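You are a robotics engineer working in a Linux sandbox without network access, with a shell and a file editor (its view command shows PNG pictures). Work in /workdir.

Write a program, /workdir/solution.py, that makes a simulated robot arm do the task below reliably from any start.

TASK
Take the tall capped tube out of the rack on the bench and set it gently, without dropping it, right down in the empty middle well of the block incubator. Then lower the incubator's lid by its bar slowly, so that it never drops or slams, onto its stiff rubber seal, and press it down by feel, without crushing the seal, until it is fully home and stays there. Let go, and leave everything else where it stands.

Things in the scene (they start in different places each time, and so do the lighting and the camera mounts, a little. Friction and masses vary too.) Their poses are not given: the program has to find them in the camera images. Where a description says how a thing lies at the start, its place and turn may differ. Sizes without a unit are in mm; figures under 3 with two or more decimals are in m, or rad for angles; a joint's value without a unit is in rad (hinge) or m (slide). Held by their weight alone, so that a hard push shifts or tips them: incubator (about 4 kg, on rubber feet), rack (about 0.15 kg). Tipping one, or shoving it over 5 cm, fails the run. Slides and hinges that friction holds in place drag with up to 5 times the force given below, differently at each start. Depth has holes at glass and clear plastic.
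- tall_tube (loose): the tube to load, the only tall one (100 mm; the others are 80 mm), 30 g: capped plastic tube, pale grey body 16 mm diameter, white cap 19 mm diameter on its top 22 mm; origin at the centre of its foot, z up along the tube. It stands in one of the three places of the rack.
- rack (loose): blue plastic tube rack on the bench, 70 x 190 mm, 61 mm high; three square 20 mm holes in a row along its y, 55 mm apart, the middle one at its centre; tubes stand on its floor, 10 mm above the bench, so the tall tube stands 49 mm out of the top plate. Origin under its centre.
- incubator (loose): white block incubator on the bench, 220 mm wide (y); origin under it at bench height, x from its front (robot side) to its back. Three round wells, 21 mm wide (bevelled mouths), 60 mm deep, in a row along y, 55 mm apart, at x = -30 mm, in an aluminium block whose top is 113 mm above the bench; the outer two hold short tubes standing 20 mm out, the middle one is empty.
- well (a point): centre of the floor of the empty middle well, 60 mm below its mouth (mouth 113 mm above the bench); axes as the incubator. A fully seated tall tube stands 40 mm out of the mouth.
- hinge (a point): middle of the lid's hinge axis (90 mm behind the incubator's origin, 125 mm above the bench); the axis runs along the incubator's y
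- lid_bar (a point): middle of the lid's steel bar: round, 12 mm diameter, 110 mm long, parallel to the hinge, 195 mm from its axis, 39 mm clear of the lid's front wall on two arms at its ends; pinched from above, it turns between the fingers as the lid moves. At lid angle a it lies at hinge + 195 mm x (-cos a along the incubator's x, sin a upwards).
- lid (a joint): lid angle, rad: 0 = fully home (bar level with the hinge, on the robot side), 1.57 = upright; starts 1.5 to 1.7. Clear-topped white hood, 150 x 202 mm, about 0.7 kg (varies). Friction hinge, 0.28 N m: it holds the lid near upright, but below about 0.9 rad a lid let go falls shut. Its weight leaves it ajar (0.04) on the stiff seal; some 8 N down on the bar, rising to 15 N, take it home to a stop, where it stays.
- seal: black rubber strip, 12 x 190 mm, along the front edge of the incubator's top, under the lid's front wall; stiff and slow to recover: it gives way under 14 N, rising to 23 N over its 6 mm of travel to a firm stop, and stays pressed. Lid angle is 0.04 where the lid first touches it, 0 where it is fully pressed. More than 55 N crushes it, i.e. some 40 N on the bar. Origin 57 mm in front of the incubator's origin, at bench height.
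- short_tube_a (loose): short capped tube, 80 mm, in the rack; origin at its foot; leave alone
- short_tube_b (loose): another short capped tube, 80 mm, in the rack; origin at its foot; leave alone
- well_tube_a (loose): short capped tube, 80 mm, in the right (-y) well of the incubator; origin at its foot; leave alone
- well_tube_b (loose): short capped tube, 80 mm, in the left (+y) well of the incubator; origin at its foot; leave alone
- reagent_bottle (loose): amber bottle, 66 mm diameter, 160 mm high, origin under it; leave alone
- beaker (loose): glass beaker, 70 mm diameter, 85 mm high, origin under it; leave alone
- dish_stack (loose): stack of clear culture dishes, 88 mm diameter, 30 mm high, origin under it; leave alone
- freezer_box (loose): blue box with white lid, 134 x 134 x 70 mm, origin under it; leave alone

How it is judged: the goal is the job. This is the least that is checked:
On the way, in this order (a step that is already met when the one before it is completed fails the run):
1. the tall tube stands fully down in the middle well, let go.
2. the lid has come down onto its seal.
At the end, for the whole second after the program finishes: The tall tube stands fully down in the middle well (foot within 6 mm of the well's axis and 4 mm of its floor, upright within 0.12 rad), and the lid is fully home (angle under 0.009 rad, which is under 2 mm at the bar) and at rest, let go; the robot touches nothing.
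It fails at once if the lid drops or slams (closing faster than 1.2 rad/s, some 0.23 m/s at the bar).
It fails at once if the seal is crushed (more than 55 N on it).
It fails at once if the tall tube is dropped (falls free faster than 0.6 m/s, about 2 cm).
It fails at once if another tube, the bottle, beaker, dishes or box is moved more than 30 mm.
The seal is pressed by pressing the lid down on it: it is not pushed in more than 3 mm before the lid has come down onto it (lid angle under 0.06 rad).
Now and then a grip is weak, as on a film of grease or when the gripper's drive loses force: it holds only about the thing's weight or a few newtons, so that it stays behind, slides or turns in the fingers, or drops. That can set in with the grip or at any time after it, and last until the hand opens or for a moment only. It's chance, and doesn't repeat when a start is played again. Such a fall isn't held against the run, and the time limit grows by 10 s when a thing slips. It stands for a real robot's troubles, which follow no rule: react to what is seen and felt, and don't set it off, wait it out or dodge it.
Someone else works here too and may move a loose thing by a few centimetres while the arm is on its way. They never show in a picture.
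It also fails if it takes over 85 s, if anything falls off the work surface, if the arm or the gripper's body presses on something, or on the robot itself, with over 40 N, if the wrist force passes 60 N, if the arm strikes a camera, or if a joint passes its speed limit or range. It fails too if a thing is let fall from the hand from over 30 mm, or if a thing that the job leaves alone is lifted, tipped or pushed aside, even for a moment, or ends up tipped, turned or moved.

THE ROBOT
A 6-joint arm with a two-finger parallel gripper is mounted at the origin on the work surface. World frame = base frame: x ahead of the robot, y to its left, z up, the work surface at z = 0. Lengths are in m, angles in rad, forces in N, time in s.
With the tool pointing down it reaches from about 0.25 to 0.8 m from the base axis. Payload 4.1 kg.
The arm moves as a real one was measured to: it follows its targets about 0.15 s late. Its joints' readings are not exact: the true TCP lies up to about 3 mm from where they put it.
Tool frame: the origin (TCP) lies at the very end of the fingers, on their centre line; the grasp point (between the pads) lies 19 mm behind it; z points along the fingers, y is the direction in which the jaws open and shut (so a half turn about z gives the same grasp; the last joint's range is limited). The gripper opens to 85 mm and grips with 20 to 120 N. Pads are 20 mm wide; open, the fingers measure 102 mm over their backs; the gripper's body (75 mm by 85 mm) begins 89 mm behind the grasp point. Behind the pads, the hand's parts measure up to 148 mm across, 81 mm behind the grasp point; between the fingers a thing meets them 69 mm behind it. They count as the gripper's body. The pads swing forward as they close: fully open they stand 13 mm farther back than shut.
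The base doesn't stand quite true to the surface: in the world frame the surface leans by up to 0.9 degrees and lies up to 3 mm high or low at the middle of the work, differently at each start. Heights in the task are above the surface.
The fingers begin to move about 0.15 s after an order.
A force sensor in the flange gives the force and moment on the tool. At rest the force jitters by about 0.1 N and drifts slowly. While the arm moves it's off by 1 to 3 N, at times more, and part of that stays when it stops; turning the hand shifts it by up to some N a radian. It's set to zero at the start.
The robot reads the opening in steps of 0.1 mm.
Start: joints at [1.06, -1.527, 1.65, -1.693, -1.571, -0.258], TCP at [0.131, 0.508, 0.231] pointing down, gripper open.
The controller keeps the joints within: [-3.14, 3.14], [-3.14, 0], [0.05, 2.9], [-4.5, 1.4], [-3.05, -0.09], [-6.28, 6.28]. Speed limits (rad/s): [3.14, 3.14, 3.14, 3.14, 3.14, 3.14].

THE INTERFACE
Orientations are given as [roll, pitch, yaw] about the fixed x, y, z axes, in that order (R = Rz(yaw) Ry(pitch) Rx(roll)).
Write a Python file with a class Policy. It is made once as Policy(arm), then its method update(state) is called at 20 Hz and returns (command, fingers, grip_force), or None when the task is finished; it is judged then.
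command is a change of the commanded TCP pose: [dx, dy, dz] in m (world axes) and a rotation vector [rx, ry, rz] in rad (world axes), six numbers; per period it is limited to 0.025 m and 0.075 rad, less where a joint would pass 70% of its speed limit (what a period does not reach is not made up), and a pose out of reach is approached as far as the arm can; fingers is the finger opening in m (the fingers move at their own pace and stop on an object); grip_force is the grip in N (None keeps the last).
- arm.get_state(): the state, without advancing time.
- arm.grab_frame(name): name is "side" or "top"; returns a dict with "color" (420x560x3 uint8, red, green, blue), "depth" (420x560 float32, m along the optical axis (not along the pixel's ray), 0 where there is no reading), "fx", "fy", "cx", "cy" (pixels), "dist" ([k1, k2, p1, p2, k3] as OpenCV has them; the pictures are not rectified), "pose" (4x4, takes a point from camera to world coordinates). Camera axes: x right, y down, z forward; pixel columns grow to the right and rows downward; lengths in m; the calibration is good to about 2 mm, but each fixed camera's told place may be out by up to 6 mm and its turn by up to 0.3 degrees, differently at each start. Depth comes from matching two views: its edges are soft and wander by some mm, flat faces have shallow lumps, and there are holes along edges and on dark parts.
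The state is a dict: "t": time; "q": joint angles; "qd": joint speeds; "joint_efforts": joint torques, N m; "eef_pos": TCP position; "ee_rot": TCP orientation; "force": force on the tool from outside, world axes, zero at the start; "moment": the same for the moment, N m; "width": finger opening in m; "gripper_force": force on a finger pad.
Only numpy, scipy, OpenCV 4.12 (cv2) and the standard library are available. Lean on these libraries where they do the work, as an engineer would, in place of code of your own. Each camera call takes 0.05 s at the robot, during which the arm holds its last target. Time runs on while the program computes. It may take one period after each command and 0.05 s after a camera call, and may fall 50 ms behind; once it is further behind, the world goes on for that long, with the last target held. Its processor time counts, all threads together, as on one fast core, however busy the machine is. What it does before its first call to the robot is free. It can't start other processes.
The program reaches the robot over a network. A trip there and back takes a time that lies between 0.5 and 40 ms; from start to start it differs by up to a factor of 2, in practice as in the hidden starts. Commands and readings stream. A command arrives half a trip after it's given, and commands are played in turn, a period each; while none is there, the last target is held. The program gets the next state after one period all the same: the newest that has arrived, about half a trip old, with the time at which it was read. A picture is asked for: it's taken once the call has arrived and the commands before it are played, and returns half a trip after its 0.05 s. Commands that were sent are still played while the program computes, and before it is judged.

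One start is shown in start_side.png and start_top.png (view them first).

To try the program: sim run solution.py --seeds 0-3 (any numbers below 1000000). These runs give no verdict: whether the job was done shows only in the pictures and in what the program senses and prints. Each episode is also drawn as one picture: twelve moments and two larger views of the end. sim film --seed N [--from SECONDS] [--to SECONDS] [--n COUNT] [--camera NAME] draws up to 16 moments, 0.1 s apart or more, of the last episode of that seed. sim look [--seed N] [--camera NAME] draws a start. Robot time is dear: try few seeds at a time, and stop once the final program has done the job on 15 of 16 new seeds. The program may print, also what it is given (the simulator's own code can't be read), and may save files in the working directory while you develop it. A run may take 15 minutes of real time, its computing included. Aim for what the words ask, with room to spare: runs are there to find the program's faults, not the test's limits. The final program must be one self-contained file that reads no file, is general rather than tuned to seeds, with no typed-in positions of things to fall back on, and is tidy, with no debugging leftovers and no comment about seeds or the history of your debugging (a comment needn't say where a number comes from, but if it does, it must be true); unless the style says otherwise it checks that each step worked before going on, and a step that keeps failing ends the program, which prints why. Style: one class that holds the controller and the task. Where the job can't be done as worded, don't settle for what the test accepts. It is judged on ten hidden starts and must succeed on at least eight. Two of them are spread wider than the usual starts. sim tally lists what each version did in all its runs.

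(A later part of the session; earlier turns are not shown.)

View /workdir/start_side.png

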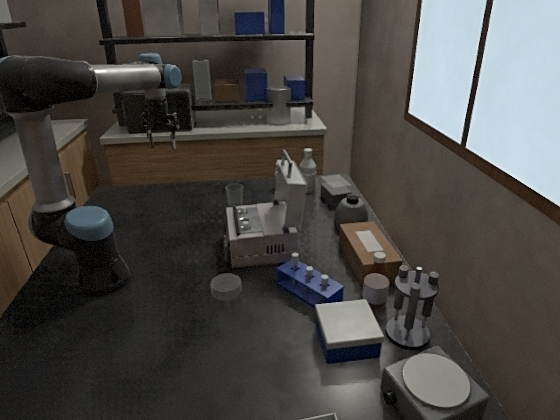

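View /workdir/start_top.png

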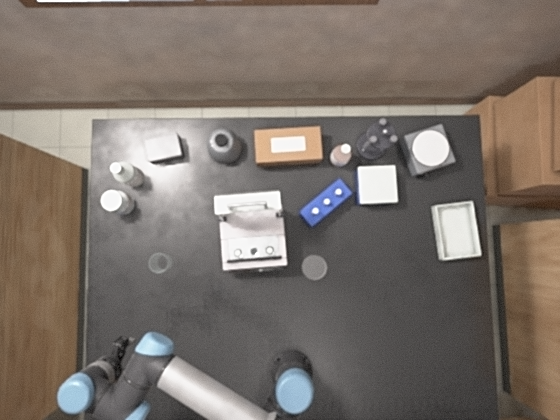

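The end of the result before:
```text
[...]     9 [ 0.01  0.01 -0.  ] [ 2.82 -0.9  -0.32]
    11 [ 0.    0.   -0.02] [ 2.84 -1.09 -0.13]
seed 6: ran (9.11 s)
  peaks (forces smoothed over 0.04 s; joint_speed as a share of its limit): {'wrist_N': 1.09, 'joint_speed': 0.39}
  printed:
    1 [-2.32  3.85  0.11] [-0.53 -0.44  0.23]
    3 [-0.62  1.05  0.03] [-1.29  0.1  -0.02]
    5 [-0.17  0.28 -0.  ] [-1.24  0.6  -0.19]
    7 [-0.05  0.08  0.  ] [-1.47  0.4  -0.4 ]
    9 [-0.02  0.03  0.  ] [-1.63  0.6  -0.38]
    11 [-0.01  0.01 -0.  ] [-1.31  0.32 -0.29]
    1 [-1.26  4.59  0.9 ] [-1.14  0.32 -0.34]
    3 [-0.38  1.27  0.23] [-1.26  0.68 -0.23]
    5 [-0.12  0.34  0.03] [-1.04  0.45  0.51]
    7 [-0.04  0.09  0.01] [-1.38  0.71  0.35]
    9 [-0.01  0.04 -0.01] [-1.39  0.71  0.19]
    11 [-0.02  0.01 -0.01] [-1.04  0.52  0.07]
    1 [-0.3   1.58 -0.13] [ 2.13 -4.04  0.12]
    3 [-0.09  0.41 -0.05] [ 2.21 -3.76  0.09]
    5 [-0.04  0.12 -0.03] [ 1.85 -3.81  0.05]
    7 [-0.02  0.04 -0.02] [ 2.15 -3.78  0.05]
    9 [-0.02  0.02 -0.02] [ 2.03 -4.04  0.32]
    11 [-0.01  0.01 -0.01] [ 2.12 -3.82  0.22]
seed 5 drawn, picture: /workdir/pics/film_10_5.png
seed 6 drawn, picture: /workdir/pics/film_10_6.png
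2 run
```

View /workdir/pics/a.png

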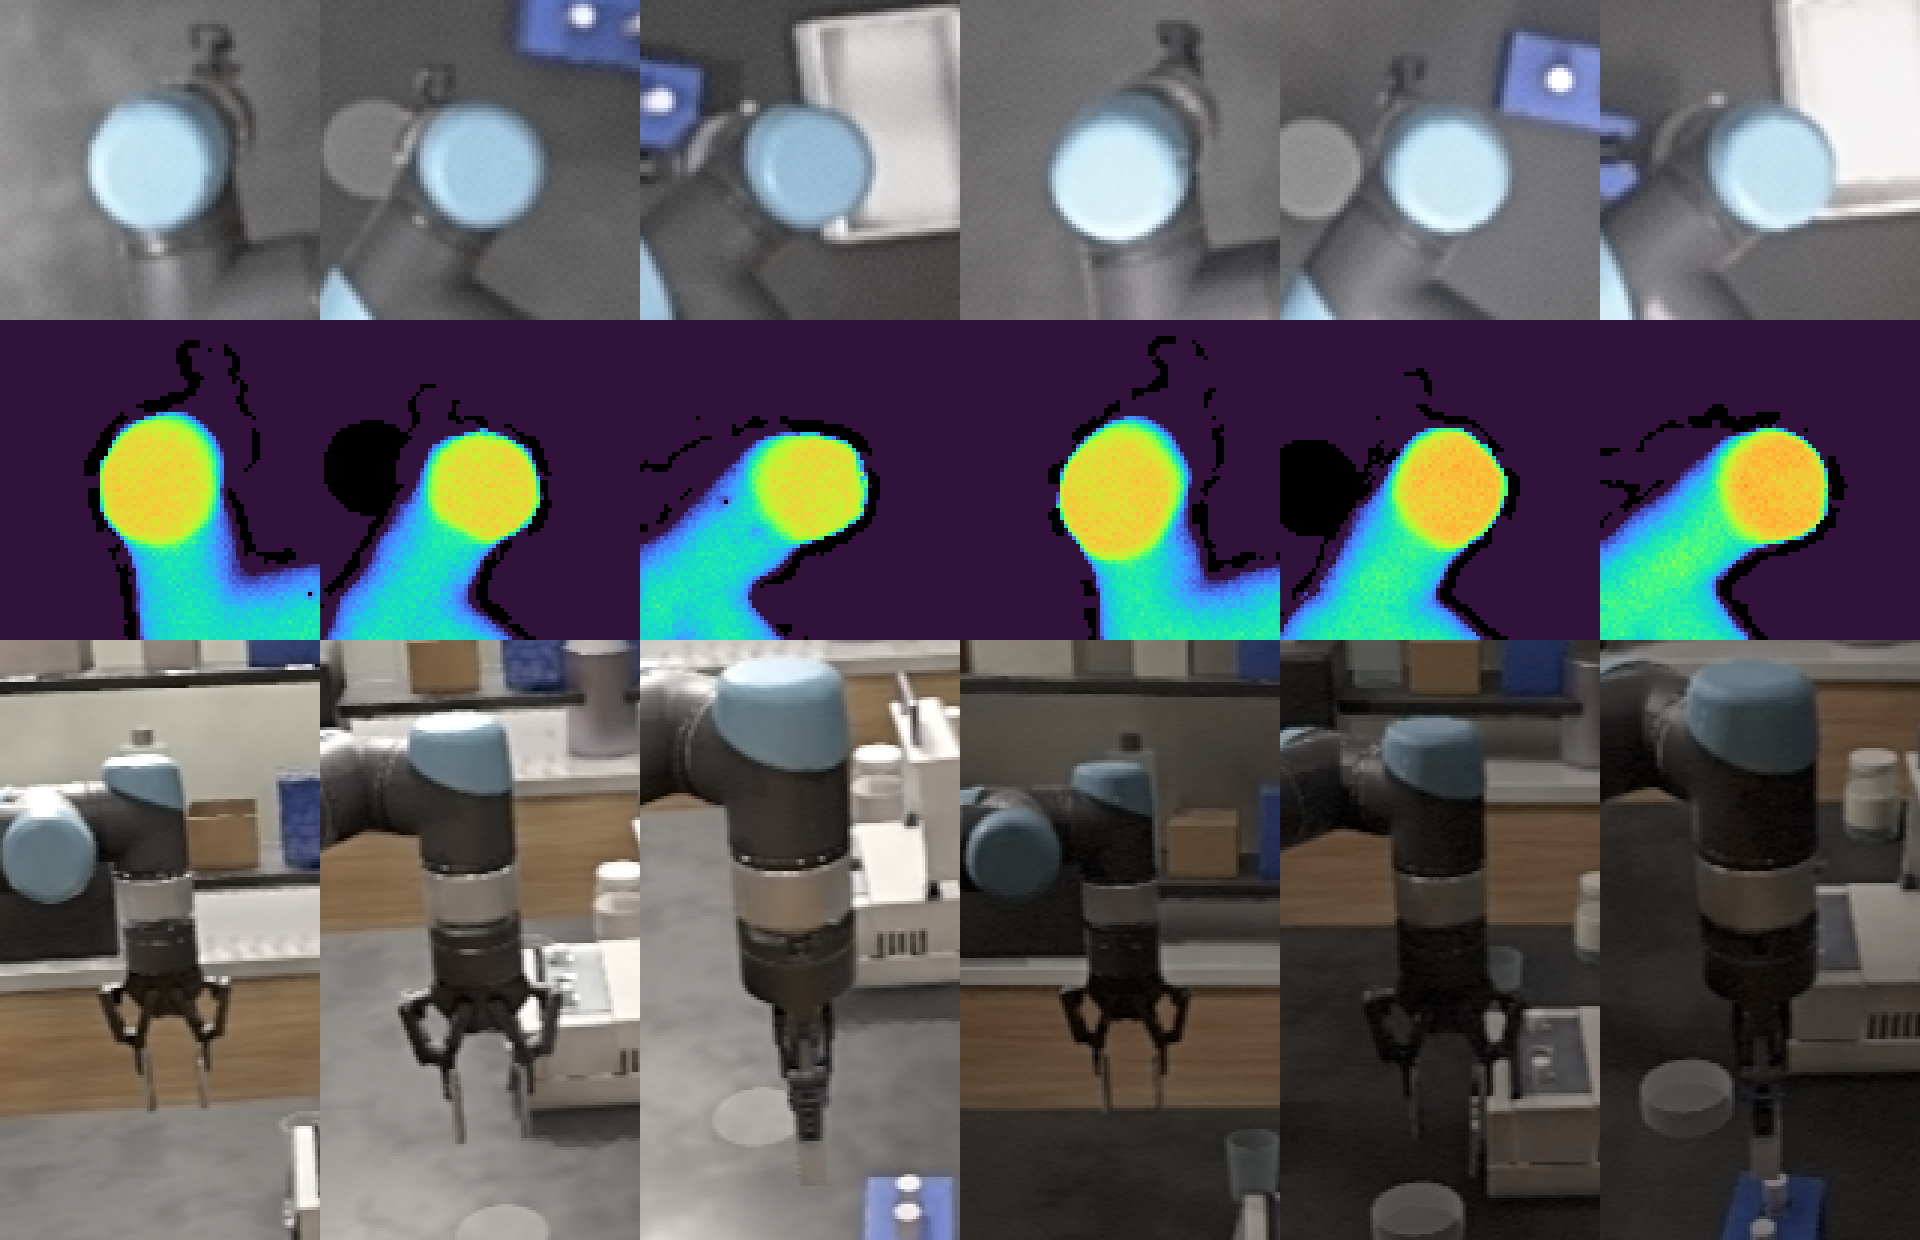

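```bash
cd /workdir; cat > per.py <<'E'
from types import SimpleNamespace
import cv2, numpy as np
from scipy import ndimage
from scipy.spatial.transform import Rotation
DECK=.113; SEAL=np.array([-.057,0,.118]); HINGE=np.array([.09,0,.125]); BAR_RADIUS=.195
class StepFailed(Exception): pass
def unit(v): return v/np.linalg.norm(v)
class P:
    def __init__(self): self.rays={}; self.bench={}; self.shift={'top':np.zeros(3),'side':np.zeros(3)}
    def look(self,name,frames):
        first = frames[0]
        view = SimpleNamespace(
            matrix=np.array([[first["fx"], 0, first["cx"]], [0, first["fy"], first["cy"]], [0, 0, 1]]),
            dist=np.array(first["dist"], float), rot=first["pose"][:3, :3],
            eye=first["pose"][:3, 3] + self.shift[name],
            color=np.mean([f["color"] for f in frames], axis=0, dtype=np.float32))
        depths = np.array([f["depth"] for f in frames])
        if name not in self.rays:
            pixels = np.indices(depths.shape[1:], float)[::-1].reshape(2, -1).T
            flat = cv2.undistortPoints(pixels[:, None].copy(), view.matrix, view.dist)
            rays = cv2.convertPointsToHomogeneous(flat).reshape(*depths.shape[1:], 3)
            self.rays[name] = rays @ view.rot.T
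        count = (depths > 0).sum(axis=0)
        depth = depths.sum(axis=0) / np.where(count, count, np.nan)
        view.points = view.eye + self.rays[name] * depth[..., None]
        if name not in self.bench:
            self.bench[name] = self.fit_bench(view)
        view.up, view.altitude = self.bench[name]
        view.height = (view.points - view.eye) @ view.up + view.altitude
        return view
    @staticmethod
    def fit_bench(view):
        points = view.points[::3, ::3].reshape(-1, 3)
        points = points[(np.hypot(points[:, 0], points[:, 1]) < 0.85) & (points[:, 0] > 0.15)]
        centre, up = np.zeros(3), np.array([0.0, 0.0, 1.0])
        for band in (0.03, 0.01, 0.005):
            near = points[np.abs((points - centre) @ up) < band]
            centre = near.mean(axis=0)
            up = np.linalg.eigh(np.cov(near.T))[1][:, 0]
            up = up * np.sign(up[2])
        return up, (view.eye - centre) @ up
    @staticmethod
    def project(view, points):
        local = ((points - view.eye) @ view.rot).reshape(-1, 3)
        pixels = cv2.projectPoints(local, np.zeros(3), np.zeros(3), view.matrix, view.dist)[0]
        return pixels.reshape(*np.shape(points)[:-1], 2)
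    @staticmethod
    def cast(view, pixels, height):
        flat = cv2.undistortPoints(np.array(pixels, float).reshape(-1, 1, 2), view.matrix, view.dist)
        rays = cv2.convertPointsToHomogeneous(flat)[:, 0] @ view.rot.T
        return (view.eye + rays * ((height - view.altitude) / (rays @ view.up))[:, None]).squeeze()
    def sample(self, view, points):
        return cv2.remap(view.color, self.project(view, points).astype(np.float32), None, cv2.INTER_CUBIC)
    @staticmethod
    def blobs(mask, least):
        count, labels, stats, _ = cv2.connectedComponentsWithStats(mask.astype(np.uint8))
        return [labels == i for i in range(1, count) if stats[i, cv2.CC_STAT_AREA] >= least]
    @staticmethod
    def spread(points):
        """centre, long axis, length, width"""
        variances, axes = np.linalg.eigh(np.cov(points.T))
        return points.mean(axis=0), axes[:, 2], *np.sqrt(12 * variances[:0:-1])
    def outline(self, view, mask, height):
        return self.spread(self.cast(view, np.argwhere(mask)[:, ::-1], height))
    def fit_seal(self, view, centre, axes):
        across, along = np.mgrid[-0.014:0.0141:0.0005, -0.106:0.1061:0.001]
        for _ in range(2):
            grid = centre + across[..., None] * axes[:, 0] + along[..., None] * axes[:, 1]
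            grey = self.sample(view, grid).mean(axis=2)
            dark, light = np.percentile(grey, [10, 65])
            found = self.blobs(grey < 0.6 * dark + 0.4 * light, 1000)
            if not found: return None
            centre, axis, length, width = self.spread(grid[max(found, key=np.sum)])
            span = (grid[max(found, key=np.sum)] - centre) @ axis
            ends = np.percentile(span,[1,99])
            centre = centre + axis * ends.mean()
            axis = axis * np.sign(axis @ axes[:, 1])
            axes = np.column_stack([np.cross(axis, view.up), axis, view.up])
        print('   seal',np.ptp(ends),width,dark,light)
        return centre, axes
    def find_incubator(self, view):
        grey = view.color.mean(axis=2)
        for deck in self.blobs(np.abs(view.height - DECK) < 0.015, 1200):
            deck = ndimage.binary_erosion(ndimage.binary_fill_holes(deck), iterations=3)
            for strip in self.blobs(deck & (grey < 0.5 * np.median(grey[deck])), 60):
                centre, axis, length, width = self.outline(view, strip, SEAL[2])
                if abs(length - 0.19) < 0.03 and width < 0.025:
                    back = np.cross(axis, view.up)
                    back *= np.sign(back @ (self.outline(view, deck, DECK)[0] - centre))
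                    return self.fit_seal(view, centre, np.column_stack([back, np.cross(view.up, back), view.up]))
    @staticmethod
    def rack_blue(view):
        red, green, blue = cv2.split(view.color)
        return (blue - green - np.abs(green - red)) / (blue + 15)
    def find_rack(self,view):
        for rack in self.blobs((self.rack_blue(view) > 0.08) & ~(view.height>.13), 400):
            rack = ndimage.binary_fill_holes(rack)
            centre, row, length, width = self.outline(view, rack, .061)
            print('  rack',centre,length,width,np.median(self.rack_blue(view)[rack]))
            if abs(length-.19)>.03 or abs(width-.07)>.02: continue
            rel=view.points[rack]-centre; h=view.height[rack]
            flat=rel-np.outer(rel@view.up,view.up)
            tops=[np.sort(h[np.linalg.norm(flat-k*.055*row,axis=1)<.018])[-6:].mean() for k in(-1,0,1)]
            out=[]
            for k in (-1,0,1):
                H=.11 if k+1==np.argmax(tops) else .09
                out.append(self.fit_cap(view,centre+k*.055*row+(H-.061)*view.up))
            out=np.array(out); print('  ',np.array(tops),(out-centre)@row*1e3,(out-centre)@np.cross(row,view.up)*1e3)
    def fit_cap(self,view,guess):
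        east=unit(np.cross([0,1,0],view.up))
        a,b=np.mgrid[-.022:.0221:.0005,-.022:.0221:.0005]
        grid=guess+a[...,None]*east+b[...,None]*np.cross(view.up,east)
        r=np.hypot(a,b)[20:-20,20:-20]
        score=cv2.filter2D(self.sample(view,grid).mean(axis=2)**2,-1,(r<.0095).astype(np.float32),borderType=cv2.BORDER_CONSTANT)
        return grid[np.unravel_index(score.argmax(),score.shape)]
if __name__=='__main__':
    import pickle,time
    np.set_printoptions(precision=4,suppress=True)
    im=np.zeros((1100,1600,3),np.uint8); orth=[]
    for i in range(8):
        fr,st=pickle.load(open(f'data/s{i}.pkl','rb'));p=P();t=time.process_time()
        top=p.look('top',fr['top'][:3]);side=p.look('side',fr['side'][:3])
        c,A=p.find_incubator(top);c2,A2=p.fit_seal(side,c+(SEAL[2]-((c-side.eye)@side.up+side.altitude))*side.up,A);c2,A2=p.fit_seal(side,c2,A2)
        print(i,c,np.arctan2(A[1,0],A[0,0]),(c2-c)*1e3,np.arctan2(A2[1,0],A2[0,0]))
        p.find_rack(top);print(time.process_time()-t)
        for v,cc,col in((top,c,(0,255,0)),(side,c2,(0,100,255))):
            L=(v.points.reshape(-1,3)-cc)@A+SEAL
            b=L[(abs(L[:,1])<.045)]-HINGE; b=b[(abs(np.hypot(b[:,0],b[:,2])-.195)<.015)&(b[:,2]>.1)]; print('   lid',len(b),np.median(np.arctan2(b[:,2],-b[:,0])))
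            L=L[(abs(L[:,1])<.04)&(abs(L[:,0])<.2)&(L[:,2]<.35)&(L[:,2]>0)]
            im[(1090-L[:,2]*3000).astype(int),(600+L[:,0]*3000).astype(int)]=col
        a,b=np.mgrid[.34:0:-.001,-.14:.18:.001]
        orth.append(p.sample(side,c2+(np.dstack([b,0*a-.105,a])-SEAL)@A.T))
    for x in(-.105,-.057,0,.09): im[:,int(600+x*3000)]=90
    for z in(.113,.125): im[int(1090-z*3000)]=90
    o=np.mean(orth,0)[...,::-1];im[:o.shape[0],-o.shape[1]:]=o
    cv2.imwrite('pics/a.png',cv2.dilate(im,np.ones((2,2))))
E
python3 per.py
```

View /workdir/pics/a.png

```text
   seal 0.1819975946928476 0.009157246949619304 71.86833953857422 237.37994384765625
   seal 0.21084980837593797 0.013906491760707197 79.96115112304688 203.6658935546875
   seal 0.21096598322084853 0.014334779470098728 80.3849105834961 204.15966796875
0 [0.4621 0.1334 0.1229] -0.11742023526172417 [-4.53    2.5226 -0.7633] -0.11250433776022298
  rack [ 0.5239 -0.3152  0.0618] 0.21464286487062925 0.08980384825695134 0.205985
   [0.0884 0.0844 0.1078] [-56.9451  -2.9408  52.5107] [-0.683  -0.7755 -0.2314]
0.21734710199999996
   lid 107 1.6240457354922253
   lid 23 1.628836958856268
   seal 0.1800001325264812 0.009532011267509796 47.8251953125 169.6835479736328
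   seal 0.18800057842028872 0.010706612460588927 40.15190887451172 97.53475189208984
   seal 0.18799962535101855 0.010835825764571871 40.15251541137695 100.16555786132812
1 [0.3938 0.2744 0.1244] 0.20792515115737426 [  7.853  -19.2591  -6.8997] 0.202930993544338
  rack [ 0.394  -0.2081  0.0654] 0.20696362918447608 0.0880378569077699 0.19197206
   [0.087  0.1045 0.084 ] [-53.564    0.1098  55.497 ] [-0.6617  0.9939 -0.0549]
0.2889693059999998
   lid 97 1.6015114938718233
   lid 13 1.642473632212667
   seal 0.18100003120519798 0.009301118713230933 60.845428466796875 203.4551239013672
   seal 0.19116012374998242 0.007753917669579342 63.413818359375 246.18927001953125
   seal 0.19100005364087394 0.007751004496371632 63.418025970458984 246.20286560058594
2 [0.5167 0.1492 0.1176] -0.08672039606150374 [-5.0696 -5.5264  1.686 ] -0.0843003947136278
  rack [ 0.555  -0.2668  0.0564] 0.2151919798904621 0.09463005308254578 0.23557308
0.28372508900000004
   lid 100 1.5195195053318407
   lid 34 1.5212344839679326
   seal 0.18000124391191258 0.011033734819470281 64.39688873291016 216.5057373046875
   seal 0.192939066639909 0.011830665840411633 73.63876342773438 160.53285217285156
   seal 0.19299979028646197 0.011811313294523866 73.66232299804688 160.59193420410156
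3 [0.4295 0.1494 0.1124] 0.09193449085534255 [ 3.3416 -0.7062 -4.6389] 0.07750216216517807
  rack [ 0.4439 -0.3776  0.0552] 0.21519777793134665 0.09121684785822053 0.20383272
0.3047924719999999
   lid 111 1.6542247570776876
   lid 17 1.6641917418339198
   seal 0.1811400006911778 0.009817583627522254 53.490665435791016 182.54368591308594
   seal 0.19099858969531314 0.012266649203490337 57.7318229675293 128.3709259033203
   seal 0.19099939786908243 0.012324383592052646 57.72806167602539 129.3161163330078
4 [0.428  0.1997 0.1173] -0.09797076309855597 [  0.6802 -11.3888   5.9746] -0.09897689213186539
  rack [ 0.4526 -0.2157  0.0616] 0.20676979625721717 0.09035921640961658 0.18104647
0.30310922100000015
   lid 99 1.6022784458340447
   lid 16 1.602080592708224
   seal 0.182849809362036 0.008709813114730732 71.23580169677734 241.57020568847656
   seal 0.20888173529129542 0.012269651604252892 75.39501190185547 216.6282501220703
   seal 0.20901303486789957 0.013467283330201451 75.84456634521484 217.09324645996094
5 [0.4824 0.2716 0.1186] -0.025735580870492467 [-3.6223 -0.2378  6.7177] 0.005295672471938715
  rack [ 0.5253 -0.3249  0.054 ] 0.21494330942441534 0.09365165471078689 0.2210796
0.30484824300000035
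   lid 106 1.514687778775508
   lid 13 1.4848580624481644
   seal 0.18199975434283652 0.009865956616684584 76.65657806396484 193.8883056640625
   seal 0.19797640731802382 0.010151019044622784 22.05208396911621 65.6321029663086
   seal 0.198000432090173 0.010203398097139245 22.037750244140625 66.16065216064453
6 [0.4772 0.0953 0.1216] 0.013011558033118603 [ 5.0138  5.5405 -1.6054] 0.003912300300130956
  rack [ 0.4555 -0.332   0.0657] 0.20879665961869437 0.09054283739220143 0.19964026
0.32493758400000017
   lid 131 1.5886978720157177
   lid 30 1.5799289476995944
   seal 0.18000023740217197 0.010479351064929435 49.278411865234375 172.9893341064453
   seal 0.1969599859001488 0.009401403284332399 57.77500534057617 150.5931396484375
   seal 0.19900000126753892 0.009208363755435876 57.75603103637695 146.7610626220703
7 [0.4557 0.0959 0.1187] -0.02620156871389263 [-2.9497 -1.469   3.6645] -0.03866095365648104
  rack [ 0.4933 -0.3475  0.0573] 0.21670429267107572 0.09259616418786588 0.23250373
0.31658116699999983
   lid 105 1.6099900274858088
   lid 32 1.6095948296392049
numpy/_core/fromnumeric.py:3860: RuntimeWarning: Mean of empty slice.
  return _methods._mean(a, axis=axis, dtype=dtype,
numpy/_core/_methods.py:144: RuntimeWarning: invalid value encountered in divide
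  ret = ret.dtype.type(ret / rcount)
```

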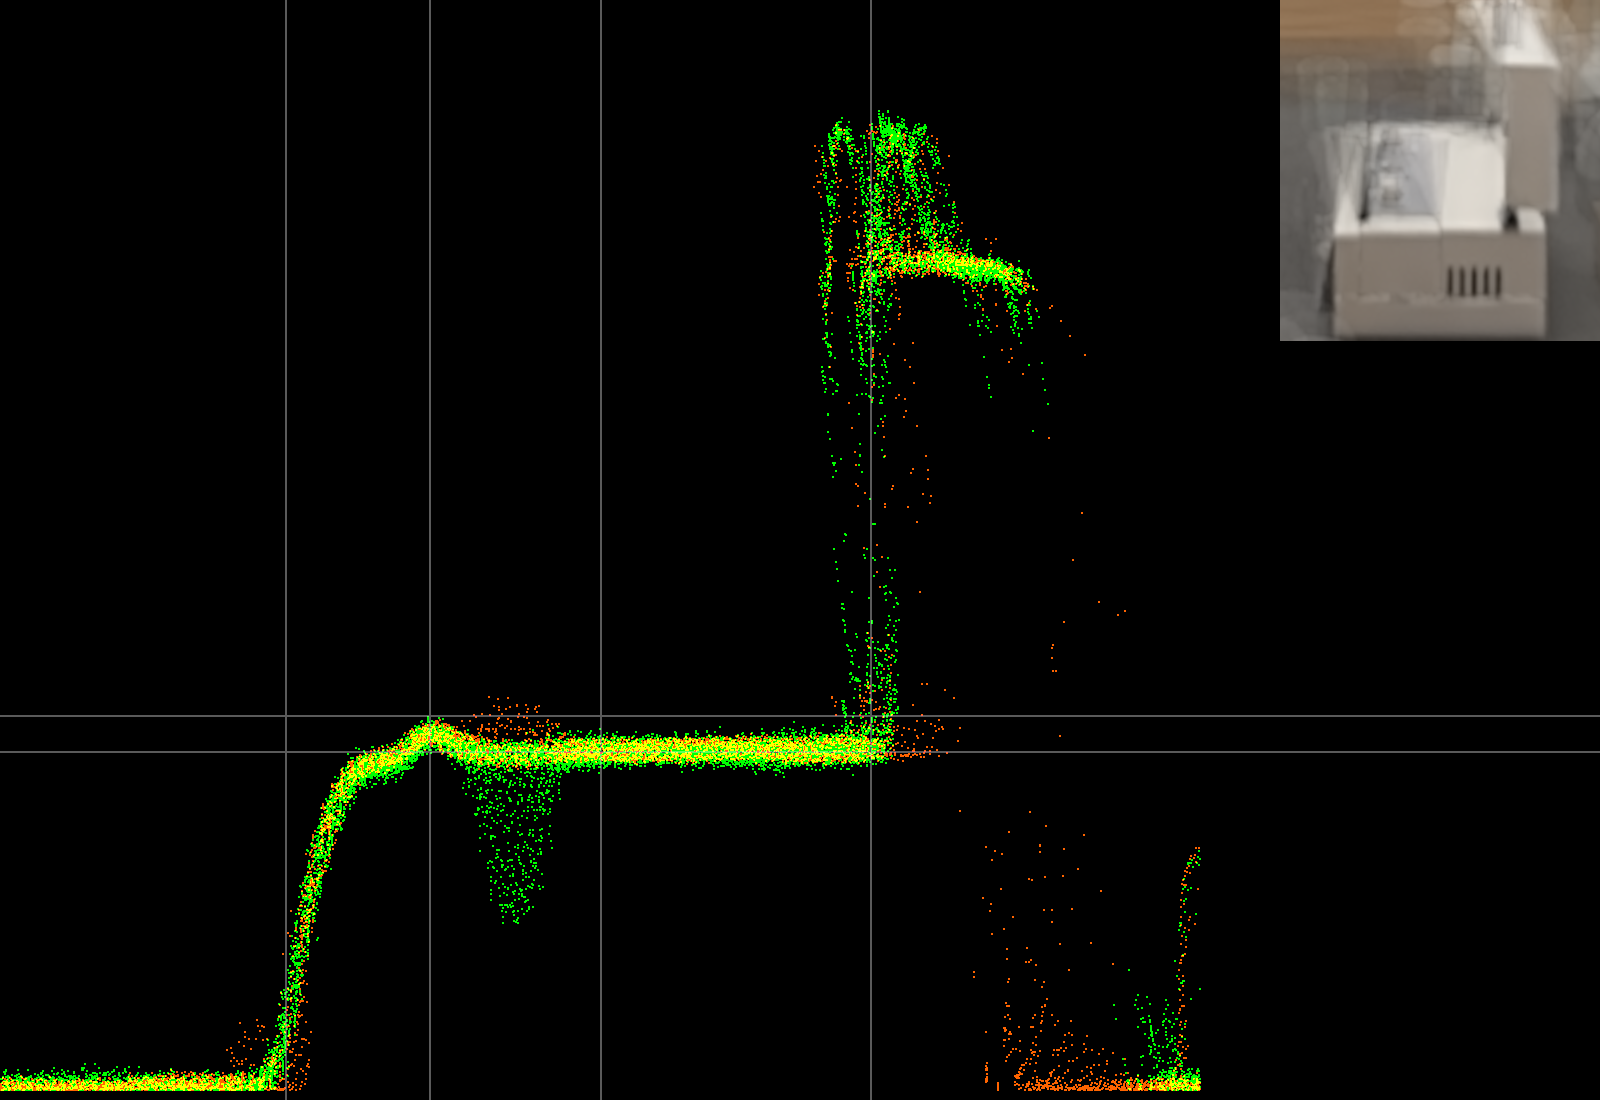

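```bash
cd /workdir; cat > v4.py <<'E'
from per import *
import glob,pickle
from scipy.optimize import least_squares
np.set_printoptions(precision=2,suppress=True)
def cyan(c): 
    r,g,b=cv2.split(c); return (g-r)/(g+15)
ims=[];im2=[]
for g in sorted(glob.glob('data/w*.pkl')):
    p=P()
    for fr,st in pickle.load(open(g,'rb')):
        top=p.look('top',fr['top']);side=p.look('side',fr['side'])
        q=st['q'][0]; c=st['eef_pos']+[0,0,.366]
        ph=np.linspace(0,2*np.pi,60)
        ring=np.c_[np.cos(ph+q),np.sin(ph+q),0*ph]
        M=np.vstack([ring*.031,ring*.035-[0,0,.005],ring*.039-np.outer(.034+.018*np.cos(ph)-.003*np.cos(2*ph),[0,0,1])])+c
        for v,L in((side,ims),(top,im2)):
            px=p.project(v,M);u0,v0=(px.mean(0)-32).astype(int)
            o=cv2.resize(v.color[v0:v0+64,u0:u0+64],None,fx=5,fy=5,interpolation=cv2.INTER_CUBIC).clip(0,255).astype(np.uint8)
            cy=cyan(o.astype(np.float32)); m=max(p.blobs((cy>.07)&(o[...,2]>o[...,0])&(np.hypot(*(np.indices((320,320))-160))<130),10),key=np.sum)
            z=((px-[u0,v0]+.5)*5-.5)
            mm=cv2.moments(cv2.convexHull(z.astype(np.float32)));d=np.argwhere(m).mean(0)[::-1]-[mm['m10']/mm['m00'],mm['m01']/mm['m00']]
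            if v is side:
                w=np.argwhere(m)[:,::-1];d=np.array([(w[:,0].min()+w[:,0].max()-z[:,0].min()-z[:,0].max())/2,w[:,1].min()-z[:,1].min()])
            else: print(d/5,m.sum()/mm['m00'],np.percentile(cy[m],[10,50,90]),np.nanmedian(v.points[v0+27:v0+37,u0+27:u0+37,2]-c[2])*1e3,o[160,160]); k=np.dstack([(cy*1000).clip(0,255)]*3).astype(np.uint8)
            for a in z+d: cv2.circle(o,tuple(a.round().astype(int)),1,(255,0,0),-1)
            L.append(o if v is side else np.vstack([o,k]))
cv2.imwrite('pics/a.png',np.vstack([np.hstack(ims),np.hstack(im2)])[...,::-1])
E
python3 v4.py
```

View /workdir/pics/a.png

```text
[-0.19  0.36] 1.0938616492834068 [0.09 0.14 0.16] -2.7385010563061862 [193 226 239]
[-0.24  1.32] 1.1799345961868426 [0.1  0.16 0.17] -3.8416234914471215 [165 203 224]
[-2.02  2.  ] 1.0874886752341166 [0.11 0.16 0.17] -3.9457089531304 [153 188 214]
[1.32 0.98] 1.070404197962789 [0.08 0.1  0.15] -3.3689128777737443 [214 238 245]
[1.29 1.76] 1.1430344395557182 [0.08 0.12 0.14] -0.47479199561772933 [202 231 242]
[0.25 1.96] 1.047906746189778 [0.09 0.13 0.14] 0.24262660955476356 [195 226 240]
```

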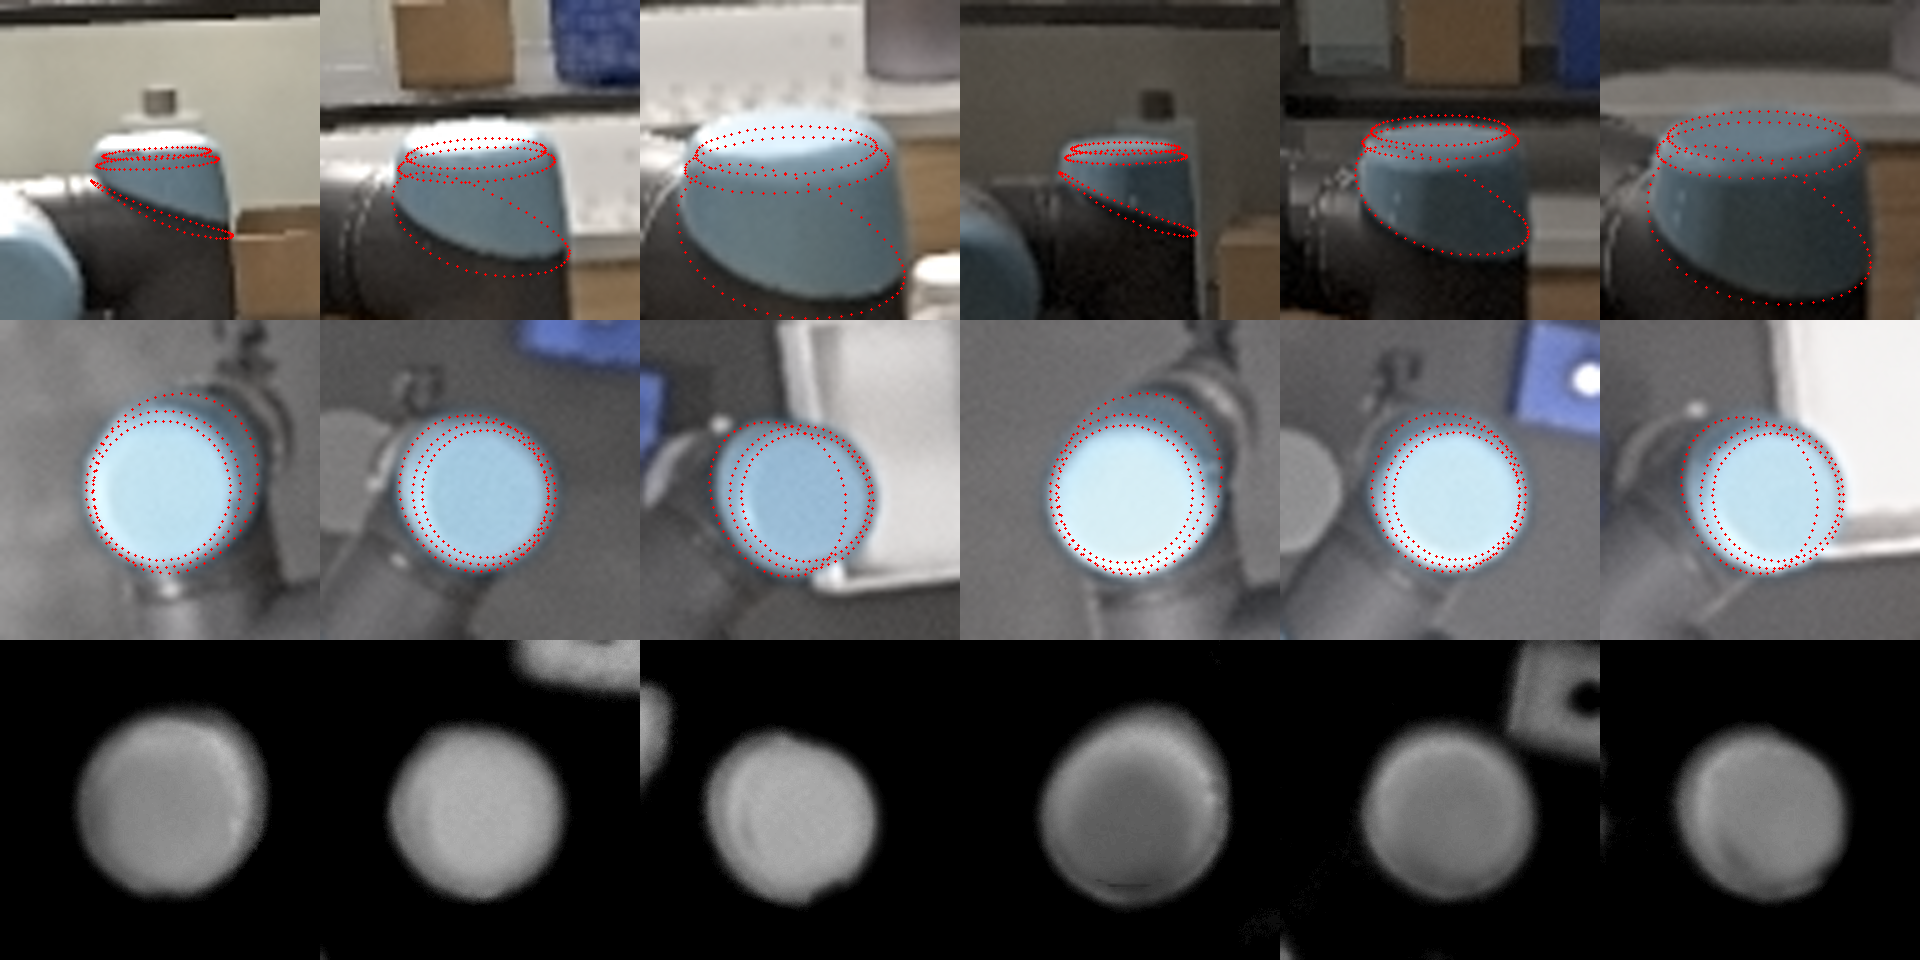

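```bash
cd /workdir; cat > solution.py <<'E'
"""Load the tall tube into the incubator's middle well, then lower the lid and press it home.

Things are located in the top camera's picture ("scene" coordinates). The camera's mounting
error is taken out by sighting the blue cap on the arm's own wrist next to each place of work.
The last millimetres, in the well and on the seal, are done by feel.
"""
from types import SimpleNamespace

import cv2
import numpy as np
from scipy import ndimage
from scipy.interpolate import PchipInterpolator
from scipy.spatial.transform import Rotation, Slerp

PERIOD = 0.05
UP = np.array([0.0, 0.0, 1.0])
TRAVEL_HEIGHT = 0.26

WRIST_TOP = 0.364

TUBE_LENGTH = 0.100
TUBE_RADIUS = 0.008
CAP_RADIUS = 0.0095
TUBE_BITE = 0.029
TUBE_GRIP = 40.0
RACK_HEIGHT = 0.061
RACK_PITCH = 0.055

# Incubator frame.
DECK = 0.113
MOUTH = np.array([-0.030, 0.0, DECK])
SEAL = np.array([-0.057, 0.0, 0.118])
HINGE = np.array([0.090, 0.0, 0.125])
WELL_DEPTH = 0.060
BAR_RADIUS = 0.195
BAR_BITE = 0.015
BAR_LEAN = 0.38
BAR_GRIP = 40.0
PRESS_GRIP = 90.0
PRESS_FORCE = 25.0


class StepFailed(Exception):
    """A step did not have the result it should have."""


def unit(vector):
    return vector / np.linalg.norm(vector)


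def reject(vector, axis):
    """The part of a vector (or of each row) at right angles to a unit axis."""
    return vector - np.multiply.outer(vector @ axis, axis)


def deadband(vector, band):
    size = np.linalg.norm(vector)
    return vector * (1 - band / size) if size > band else np.zeros(3)


def hand_rotation(jaws, pointing):
    jaws = unit(reject(jaws, pointing))
    return Rotation.from_matrix(np.column_stack([np.cross(jaws, pointing), jaws, pointing]))


def blobs(mask, least_area):
    """The connected regions of a mask, largest first."""
    count, labels, stats, _ = cv2.connectedComponentsWithStats(mask.astype(np.uint8))
    areas = stats[:, cv2.CC_STAT_AREA]
    return [labels == i for i in np.argsort(-areas) if i and areas[i] >= least_area]


def spread(points):
    """Centre, long axis, length and width of the rectangle that the points fill."""
    variances, axes = np.linalg.eigh(np.cov(points.T))
    return points.mean(axis=0), axes[:, 2], *np.sqrt(12 * np.abs(variances[:0:-1]))


class Policy:
    def __init__(self, arm):
        self.arm = arm
        self.state = None
        self.position = self.rotation = None
        self.opening = 0.05
        self.grip = TUBE_GRIP
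        self.force_zero = np.zeros(3)
        self.rays = {}
        self.bench = {}
        self.top = self.side = None
        self.origin = self.axes = None
        self.offset = np.zeros(3)
        self.height_errors = []
        self.steps = self.run()

    def update(self, state):
        self.state = state
        return next(self.steps, None)

    # ---- The task ----

    def run(self):
        self.position = np.array(self.state["eef_pos"])
        self.rotation = Rotation.from_euler("xyz", self.state["ee_rot"])
        self.home = np.r_[self.position[:2], TRAVEL_HEIGHT]
        self.home_rotation = self.rotation
        try:
            yield from self.survey()
            yield from self.pick_tube()
            yield from self.place_tube()
            yield from self.move([self.home], self.home_rotation)
            yield from self.survey()
            yield from self.close_lid()
        except StepFailed as failure:
            print(f"Giving up: {failure}")

    def survey(self):
        self.top = yield from self.look("top", 4)
        self.side = yield from self.look("side", 2)
        self.origin, self.axes = self.find_incubator(self.top)

    def at(self, local):
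        """A point of the incubator, in the robot's coordinates."""
        return self.origin + self.axes @ local + self.offset

    def gate(self, point):
        """A way point in front of the open lid, on the side where the given point lies."""
        side = (point - self.origin) @ self.axes[:, 1]
        return self.at([MOUTH[0], np.clip(side, -0.2, 0.2), TRAVEL_HEIGHT])

    def pick_tube(self):
        up = self.top.up
        cap, row, rack = self.find_racked_tube(self.top)
        jaws = np.cross(row, up)
        rotation = hand_rotation(jaws * np.sign(jaws[0]), -up)
        above = np.r_[cap[:2], TRAVEL_HEIGHT - 0.05]
        yield from self.move([self.gate(self.position), self.gate(cap), above, cap + 0.02 * up], rotation)
        yield from self.sight_wrist()
        yield from self.check_unmoved(rack, "rack")
        cap = cap + self.offset
        yield from self.move([cap + 0.01 * up, cap - TUBE_BITE * up], speed=0.04, limit=6)
        yield from self.check_unmoved(rack, "rack")
        self.tare()
        yield from self.set_fingers(0.0, TUBE_GRIP)
        if abs(self.state["width"] - 2 * CAP_RADIUS) > 0.004:
            raise StepFailed("the fingers did not close on the tube")
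        yield from self.move([self.position + 0.07 * up], speed=0.06, limit=8, settle=False)

    def place_tube(self):
        _, left, up = self.axes.T
        reach = TUBE_LENGTH - TUBE_BITE
        hover = self.at(MOUTH) + (reach + 0.07) * up
        rise = np.r_[self.position[:2], TRAVEL_HEIGHT - 0.03]
        yield from self.move([rise, self.gate(rise), hover], hand_rotation(-left, -up), speed=0.2)
        yield from self.sight_wrist()
        yield from self.check_unmoved(self.incubator_wall(), "incubator")
        yield from self.move([self.at(MOUTH) + (reach + 0.007) * up], speed=0.06)
        self.tare()
        seat = self.at(MOUTH) + (reach - WELL_DEPTH) * up
        for _ in range(300):
            force = self.force()
            push = force @ up
            left_to_go = (self.position - seat) @ up
            if push > 3 and left_to_go < 0.012:
                break
            speed = 0.03 if 0.009 < left_to_go < WELL_DEPTH - 0.009 else 0.008
            down = np.clip(speed * (1 - push / 4), -0.004, speed)
            velocity = 0.002 * deadband(reject(force, up), 0.7) - down * up
            yield self.command(self.position + velocity * PERIOD)
        else:
            raise StepFailed("the tube did not go in")
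        yield from self.probe()
        yield from self.set_fingers(0.04)
        yield from self.move([self.position + 0.11 * up], speed=0.12, settle=False)

    def probe(self):
        yield self.command(np.array(self.state["eef_pos"]))

    def bar(self, angle):
        return self.at(HINGE + BAR_RADIUS * np.array([-np.cos(angle), 0, np.sin(angle)]))

    def close_lid(self):
        back, left, up = self.axes.T
        pointing = np.sin(BAR_LEAN) * back - np.cos(BAR_LEAN) * up
        start = self.find_lid_angle(self.top)
        bar = self.bar(start)
        self.opening = 0.04
        yield from self.move([self.gate(self.position) + 0.08 * up, bar - 0.08 * pointing, bar - 0.03 * pointing],
                             hand_rotation(back, pointing))
        yield from self.check_unmoved(self.incubator_wall(), "incubator")
        yield from self.move([bar + BAR_BITE * pointing], speed=0.04, limit=6)
        self.tare()
        yield from self.set_fingers(0.0, BAR_GRIP)
        give = np.zeros(3)
        for share in self.ramp((start - 0.06) / 0.25):
            angle = start + share * (0.06 - start)
            tangent = np.sin(angle) * back + np.cos(angle) * up
            give += 0.0004 * deadband(reject(self.force(), tangent), 2.5) * PERIOD
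            yield self.command(self.bar(angle) + BAR_BITE * pointing + give)
        print("give", give)
        self.grip = PRESS_GRIP
        for _ in range(200):
            force = self.force()
            push = force @ up
            if push > PRESS_FORCE:
                break
            down = np.interp(push, [5, 12, PRESS_FORCE], [0.006, 0.003, 0.001])
            yield self.command(self.position + (0.0004 * deadband(reject(force, up), 2.5) - down * up) * PERIOD)
        yield from self.wait(0.5)
        print("end", (self.position - self.bar(0) - BAR_BITE * pointing) @ self.axes)
        for _ in range(40):
            if self.force() @ up < 5:
                break
            yield self.command(self.position + 0.002 * PERIOD * up)
        yield from self.set_fingers(0.034)
        yield from self.move([self.position - 0.07 * pointing], speed=0.08)
        yield from self.move([self.home], self.home_rotation)
        yield from self.look("top", 3)
        yield from self.look("side", 2)

    # ---- Motion ----

    def command(self, position=None, rotation=None):
        """One period's order, which takes the commanded pose to the given one."""
        change = np.zeros(6)
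        if position is not None:
            change[:3], self.position = position - self.position, position
        if rotation is not None:
            change[3:], self.rotation = (rotation * self.rotation.inv()).as_rotvec(), rotation
        return change, self.opening, self.grip

    def wait(self, seconds):
        for _ in range(round(seconds / PERIOD)):
            yield self.command()

    def tare(self):
        self.force_zero = np.array(self.state["force"])

    def force(self):
        return self.state["force"] - self.force_zero

    @staticmethod
    def ramp(seconds):
        """Shares of a way, one per period, that start and stop smoothly."""
        count = int(np.ceil(max(seconds, 0.4) / PERIOD))
        return 0.5 - 0.5 * np.cos(np.pi * np.arange(1, count + 1) / count)

    def move(self, points, rotation=None, speed=0.26, limit=15, settle=True):
        """Glide through the points at a mean speed; stop if the force changes by over limit."""
        points = np.array([self.position, *points])
        lengths = np.r_[0, np.cumsum(np.linalg.norm(np.diff(points, axis=0), axis=1) + 1e-6)]
        path = PchipInterpolator(lengths / lengths[-1], points)
        rotation = self.rotation if rotation is None else rotation
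        turn = Slerp([0, 1], Rotation.concatenate([self.rotation, rotation]))
        angle = (rotation * self.rotation.inv()).magnitude()
        before = np.array(self.state["force"])
        for share in self.ramp(max(lengths[-1] / speed, angle / 0.7)):
            target = path(share)
            count = int(np.linalg.norm(target - self.position) / 0.0249) + 1
            for point in np.linspace(self.position, target, count + 1)[1:]:
                yield self.command(point, turn(share))
            if np.linalg.norm(self.state["force"] - before) > limit:
                yield self.command(np.array(self.state["eef_pos"]))
                raise StepFailed("the hand met something on its way")
        if settle:
            for _ in range(20):
                yield self.command()
                if np.linalg.norm(self.state["eef_pos"] - self.position) < 0.0002:
                    return
            raise StepFailed("the arm did not reach its target")

    def set_fingers(self, opening, grip=None):
        self.opening, self.grip = opening, grip or self.grip
        yield from self.wait(0.3)
        for _ in range(12):
            before = self.state["width"]
            yield from self.wait(0.15)
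            if abs(self.state["width"] - before) < 0.0003:
                break

    # ---- Cameras ----

    def look(self, name, count):
        """The mean of some frames, with each pixel's point and its height above the bench."""
        frames = [self.arm.grab_frame(name) for _ in range(count)]
        view = self.make_view(name, frames)
        yield self.command()
        return view

    def make_view(self, name, frames):
        first = frames[0]
        view = SimpleNamespace(
            matrix=np.array([[first["fx"], 0, first["cx"]], [0, first["fy"], first["cy"]], [0, 0, 1]]),
            dist=np.array(first["dist"], float), rot=first["pose"][:3, :3], eye=first["pose"][:3, 3],
            color=np.mean([frame["color"] for frame in frames], axis=0, dtype=np.float32))
        depths = np.array([frame["depth"] for frame in frames])
        if name not in self.rays:
            rows, columns = np.indices(depths.shape[1:])
            self.rays[name] = self.rays_through(view, np.dstack([columns, rows]))
        readings = (depths > 0).sum(axis=0)
        depth = depths.sum(axis=0) / np.where(readings, readings, np.nan)
        view.rays = self.rays[name]
        view.points = view.eye + view.rays * depth[..., None]
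        if name not in self.bench:
            self.bench[name] = self.fit_bench(view)
        view.up, view.altitude = self.bench[name]
        view.height = (view.points - view.eye) @ view.up + view.altitude
        return view

    @staticmethod
    def rays_through(view, pixels):
        flat = cv2.undistortPoints(pixels.reshape(-1, 1, 2).astype(float), view.matrix, view.dist)
        return cv2.convertPointsToHomogeneous(flat).reshape(*pixels.shape[:-1], 3) @ view.rot.T

    @staticmethod
    def project(view, points):
        local = ((points - view.eye) @ view.rot).reshape(-1, 3)
        pixels = cv2.projectPoints(local, np.zeros(3), np.zeros(3), view.matrix, view.dist)[0]
        return pixels.reshape(*points.shape[:-1], 2).astype(np.float32)

    def sample(self, view, grid):
        """The colours seen at a grid of points."""
        return cv2.remap(view.color, self.project(view, grid), None, cv2.INTER_CUBIC)

    @staticmethod
    def outline(view, mask, height):
        """The rectangle of a region of the picture that lies at a known height above the bench."""
        rays = view.rays[mask]
        return spread(view.eye + rays * ((height - view.altitude) / (rays @ view.up))[:, None])

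    @staticmethod
    def fit_bench(view):
        """The bench's normal and the camera's height above it."""
        points = view.points[::3, ::3].reshape(-1, 3)
        points = points[(np.hypot(points[:, 0], points[:, 1]) < 0.85) & (points[:, 0] > 0.15)]
        centre, up = np.zeros(3), UP
        for band in (0.03, 0.01, 0.005):
            near = points[np.abs((points - centre) @ up) < band]
            centre = near.mean(axis=0)
            up = np.linalg.eigh(np.cov(near.T))[1][:, 0]
        up = up * np.sign(up[2])
        return up, (view.eye - centre) @ up

    def find_incubator(self, view):
        """Origin and axes, from the black seal along the front of the white deck."""
        grey = view.color.mean(axis=2)
        for deck in blobs(np.abs(view.height - DECK) < 0.015, 1200):
            deck = ndimage.binary_erosion(ndimage.binary_fill_holes(deck), iterations=3)
            for strip in blobs(deck & (grey < 0.5 * np.median(grey[deck])), 60):
                centre, axis, length, width = self.outline(view, strip, SEAL[2])
                if abs(length - 0.19) < 0.03 and width < 0.025:
                    centre, axis = self.fit_seal(view, centre, axis)
                    back = np.cross(axis, view.up)
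                    back *= np.sign(back @ (self.outline(view, deck, DECK)[0] - centre))
                    axes = np.column_stack([back, np.cross(view.up, back), view.up])
                    return centre - axes @ SEAL, axes
        raise StepFailed("the incubator's seal is not to be seen")

    def fit_seal(self, view, centre, axis):
        """The seal's centre and direction to a fraction of a pixel."""
        across, along = np.mgrid[-0.014:0.0141:0.0005, -0.104:0.1041:0.001][..., None]
        grid = centre + across * np.cross(axis, view.up) + along * axis
        grey = self.sample(view, grid).mean(axis=2)
        dark, light = np.percentile(grey, [10, 65])
        return spread(grid[blobs(grey < 0.6 * dark + 0.4 * light, 1)[0]])[:2]

    def find_lid_angle(self, view):
        local = (view.points[view.height > DECK] - self.origin) @ self.axes - HINGE
        radius = np.hypot(local[:, 0], local[:, 2])
        bar = local[(np.abs(local[:, 1]) < 0.045) & (np.abs(radius - BAR_RADIUS) < 0.015)]
        if len(bar) < 15:
            raise StepFailed("the lid's bar is not to be seen")
        return np.median(np.arctan2(bar[:, 2], -bar[:, 0]))

    def find_racked_tube(self, view):
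        red, green, blue = cv2.split(view.color)
        plate = (blue - green - np.abs(green - red) > 0.07 * (blue + 15)) & ~(view.height < RACK_HEIGHT - 0.015)
        for rack in blobs(plate, 500):
            rack = ndimage.binary_opening(ndimage.binary_fill_holes(rack), iterations=4)
            if rack.sum() < 500:
                continue
            centre, row, length, width = self.outline(view, rack, RACK_HEIGHT)
            if abs(length - 0.19) > 0.03 or abs(width - 0.07) > 0.02:
                continue
            highest = np.argsort(np.nan_to_num(view.height[rack]))[-6:]
            height = view.height[rack][highest].mean()
            if height > 0.095:
                guess = view.points[rack][highest].mean(axis=0) + (0.11 - height) * view.up
                corners = [centre + a * row + b * np.cross(row, view.up) - c * view.up
                           for a in (-0.095, 0.095) for b in (-0.035, 0.035) for c in (0, RACK_HEIGHT)]
                return self.fit_cap(view, guess), row, np.array(corners)
        raise StepFailed("no tall tube")

    def fit_cap(self, view, guess):
        """The centre of the white disc that lies at the height of the guess, and near it."""
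        ahead = unit(np.cross([0, 1, 0], view.up))
        a, b = np.mgrid[-0.022:0.0221:0.0005, -0.022:0.0221:0.0005]
        grid = guess + a[..., None] * ahead + b[..., None] * np.cross(view.up, ahead)
        disc = (np.hypot(a, b) < CAP_RADIUS).astype(np.float32)
        score = cv2.filter2D(self.sample(view, grid).mean(axis=2) ** 2, -1, disc, borderType=cv2.BORDER_CONSTANT)
        return grid[np.unravel_index(score.argmax(), score.shape)]

    def incubator_wall(self):
        return self.origin + np.array([[x, -0.11, z] for x in (-0.09, 0.12) for z in (0, DECK)]) @ self.axes.T

    def check_unmoved(self, corners, name):
        """Compare the side camera's picture of a thing with the one from the last survey."""
        view = yield from self.look("side", 2)
        x, y, width, height = cv2.boundingRect(self.project(view, corners))
        patches = []
        for picture, margin in ((view.color, 32), (self.side.color, 8)):
            patch = cv2.getRectSubPix(picture, (width + 2 * margin, height + 2 * margin), (x + width / 2, y + height / 2))
            patch = np.log(patch + 15)
            patches.append(patch - cv2.GaussianBlur(patch, None, 3))
        _, score, _, place = cv2.minMaxLoc(cv2.matchTemplate(*patches, cv2.TM_CCOEFF_NORMED))
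        print("unmoved", name, score, place)
        if np.abs(np.subtract(place, 24)).max() > 1:
            raise StepFailed(f"the {name} has been moved")

    def sight_wrist(self):
        """Measure the offset from scene to robot coordinates on the wrist's blue cap."""
        view = yield from self.look("top", 3)
        axis = -self.rotation.as_matrix()[:, 2]
        base = self.state["q"][0]
        outward = unit(np.cross([-np.sin(base), np.cos(base), 0], axis))
        turn = np.linspace(0, 2 * np.pi, 48)[:, None]
        ring = np.cos(turn) * outward + np.sin(turn) * np.cross(axis, outward)
        rims = np.vstack([0.035 * ring - 0.005 * axis, 0.039 * ring - (0.033 + 0.017 * np.cos(turn)) * axis])
        top = self.state["eef_pos"] + WRIST_TOP * axis
        red, green, _ = cv2.split(view.color)
        near = np.linalg.norm(view.points - top, axis=2) < 0.06
        near = cv2.dilate(near.astype(np.uint8), np.ones((7, 7))) > 0
        found = blobs(near & (green - red > 0.07 * (green + 15)), 200)
        if not found:
            raise StepFailed("the wrist is not to be seen")
        cap = ndimage.binary_fill_holes(found[0])
        face = ndimage.binary_erosion(cap, iterations=8)
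        self.height_errors.append(np.nanmedian((view.points[face] - top) @ axis))
        seen = top + np.mean(self.height_errors) * axis
        moments = cv2.moments(cv2.convexHull(self.project(view, seen + rims)))
        expected = self.rays_through(view, np.array([moments["m10"], moments["m01"]]) / moments["m00"])
        observed = view.rays[cap].mean(axis=0)
        seen += (observed / (observed @ axis) - expected / (expected @ axis)) * ((seen - view.eye) @ axis)
        self.offset = top - seen
        print("offset", self.offset * 1000, cap.sum() / moments["m00"])
E
cat > tail.py <<'E'

import pickle, os, traceback
np.set_printoptions(precision=4, suppress=True, linewidth=170)
Base = Policy
class Policy(Base):
    def __init__(s, arm):
        super().__init__(arm); s.log=[]; s.views=[]; s.fin=False
    def make_view(s, name, frames):
        s.views.append((name, frames, dict(s.state), s.offset.copy(), s.origin, s.axes))
        return super().make_view(name, frames)
    def update(s, st):
        try: out = super().update(st)
        except Exception: print(traceback.format_exc()); out=None
        g=s.steps; names=[]
        while g is not None and hasattr(g,'gi_code'): names.append(g.gi_code.co_name); g=g.gi_yieldfrom
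        s.log.append(('/'.join(names[1:]), dict(st), s.position.copy(), s.force_zero.copy()))
        if out is None:
            key=int(s.views[0][1][0]['pose'][0,3]*1e7); print('key',key,'t',st['t'])
            pickle.dump((s.log,s.views),open(f'/workdir/data/r{key}.pkl','wb'))
        return out
E
cat > probe.py <<'E'
    def probe(s):
        up=s.axes[:,2]
        p=np.array(s.state['eef_pos']); print('seat err',(p-s.at(MOUTH)-.011*up)@s.axes*1e3)
        yield from s.move([p+.045*up],speed=.05)
        c=s.position.copy(); hits=[]
        for k in (0,1):
            h=[]
            for sg in (1,-1):
                d=sg*s.axes[:,k]; s.tare()
                while s.force()@d>-1.2 and (s.position-c)@d<.009: yield s.command(s.position+d*.0002)
                h.append(np.array(s.state['eef_pos'])); yield from s.move([c],limit=50)
            c=np.mean(h,0); print('gap',(h[0]-h[1])@s.axes[:,k])
        print('TRUE',(c-s.at(MOUTH))@s.axes*1e3, c)
        yield from s.move([c-.0445*up],speed=.03)
E
cat > show.py <<'E'
import pickle,sys,numpy as np
np.set_printoptions(precision=1,suppress=True,linewidth=170,floatmode='fixed')
log,_=pickle.load(open(f'data/r{sys.argv[1]}.pkl','rb'))
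a,b,k=(float(sys.argv[2]),float(sys.argv[3]),int(sys.argv[4])) if len(sys.argv)>2 else (0,99,10000)
last=None
for i,(n,st,p,z) in enumerate(log):
    n='/'.join([x for x in n.split('/') if x not in('attempt','wait')][-2:])
    if a<=st['t']<=b and (i%k==0 or n!=last): print('%.2f'%st['t'],n if n!=last else '',st['eef_pos']*1e3,'F',st['force']-z,'w %.1f g %.0f'%(st['width']*1e3,st['gripper_force']))
    last=n
E
cat solution.py tail.py probe.py > dev.py; sim run dev.py --seeds 0-1
```

```text
seed 0: ran (29.94 s)
  peaks (forces smoothed over 0.04 s; joint_speed as a share of its limit): {'wrist_N': 8.1, 'joint_speed': 0.53}
  printed:
    offset [-1.3129 -0.077  -0.8095] 1.1869387741089887
    unmoved rack 0.9836347103118896 (24, 24)
    unmoved rack 0.9276602268218994 (24, 24)
    offset [-3.5358  2.7467 -1.0668] 0.9367260951591878
    unmoved incubator 0.985066294670105 (24, 24)
    Giving up: the tube did not go in
    key 4575122 t 28.625
seed 1: ran (30.41 s)
  peaks (forces smoothed over 0.04 s; joint_speed as a share of its limit): {'wrist_N': 11.92, 'joint_speed': 0.5}
  printed:
    offset [ 5.9857 -8.139  -0.9749] 1.229148264328635
    unmoved rack 0.8162038326263428 (24, 24)
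    unmoved rack 0.4277324080467224 (24, 24)
    offset [ 2.5135 -4.4495 -1.6901] 1.0484579306645312
    unmoved incubator 0.9633626937866211 (24, 24)
    Giving up: the tube did not go in
    key 4584899 t 29.0917
seed 0 drawn, picture: /workdir/pics/film_12_0.png
seed 1 drawn, picture: /workdir/pics/film_12_1.png
2 run
```

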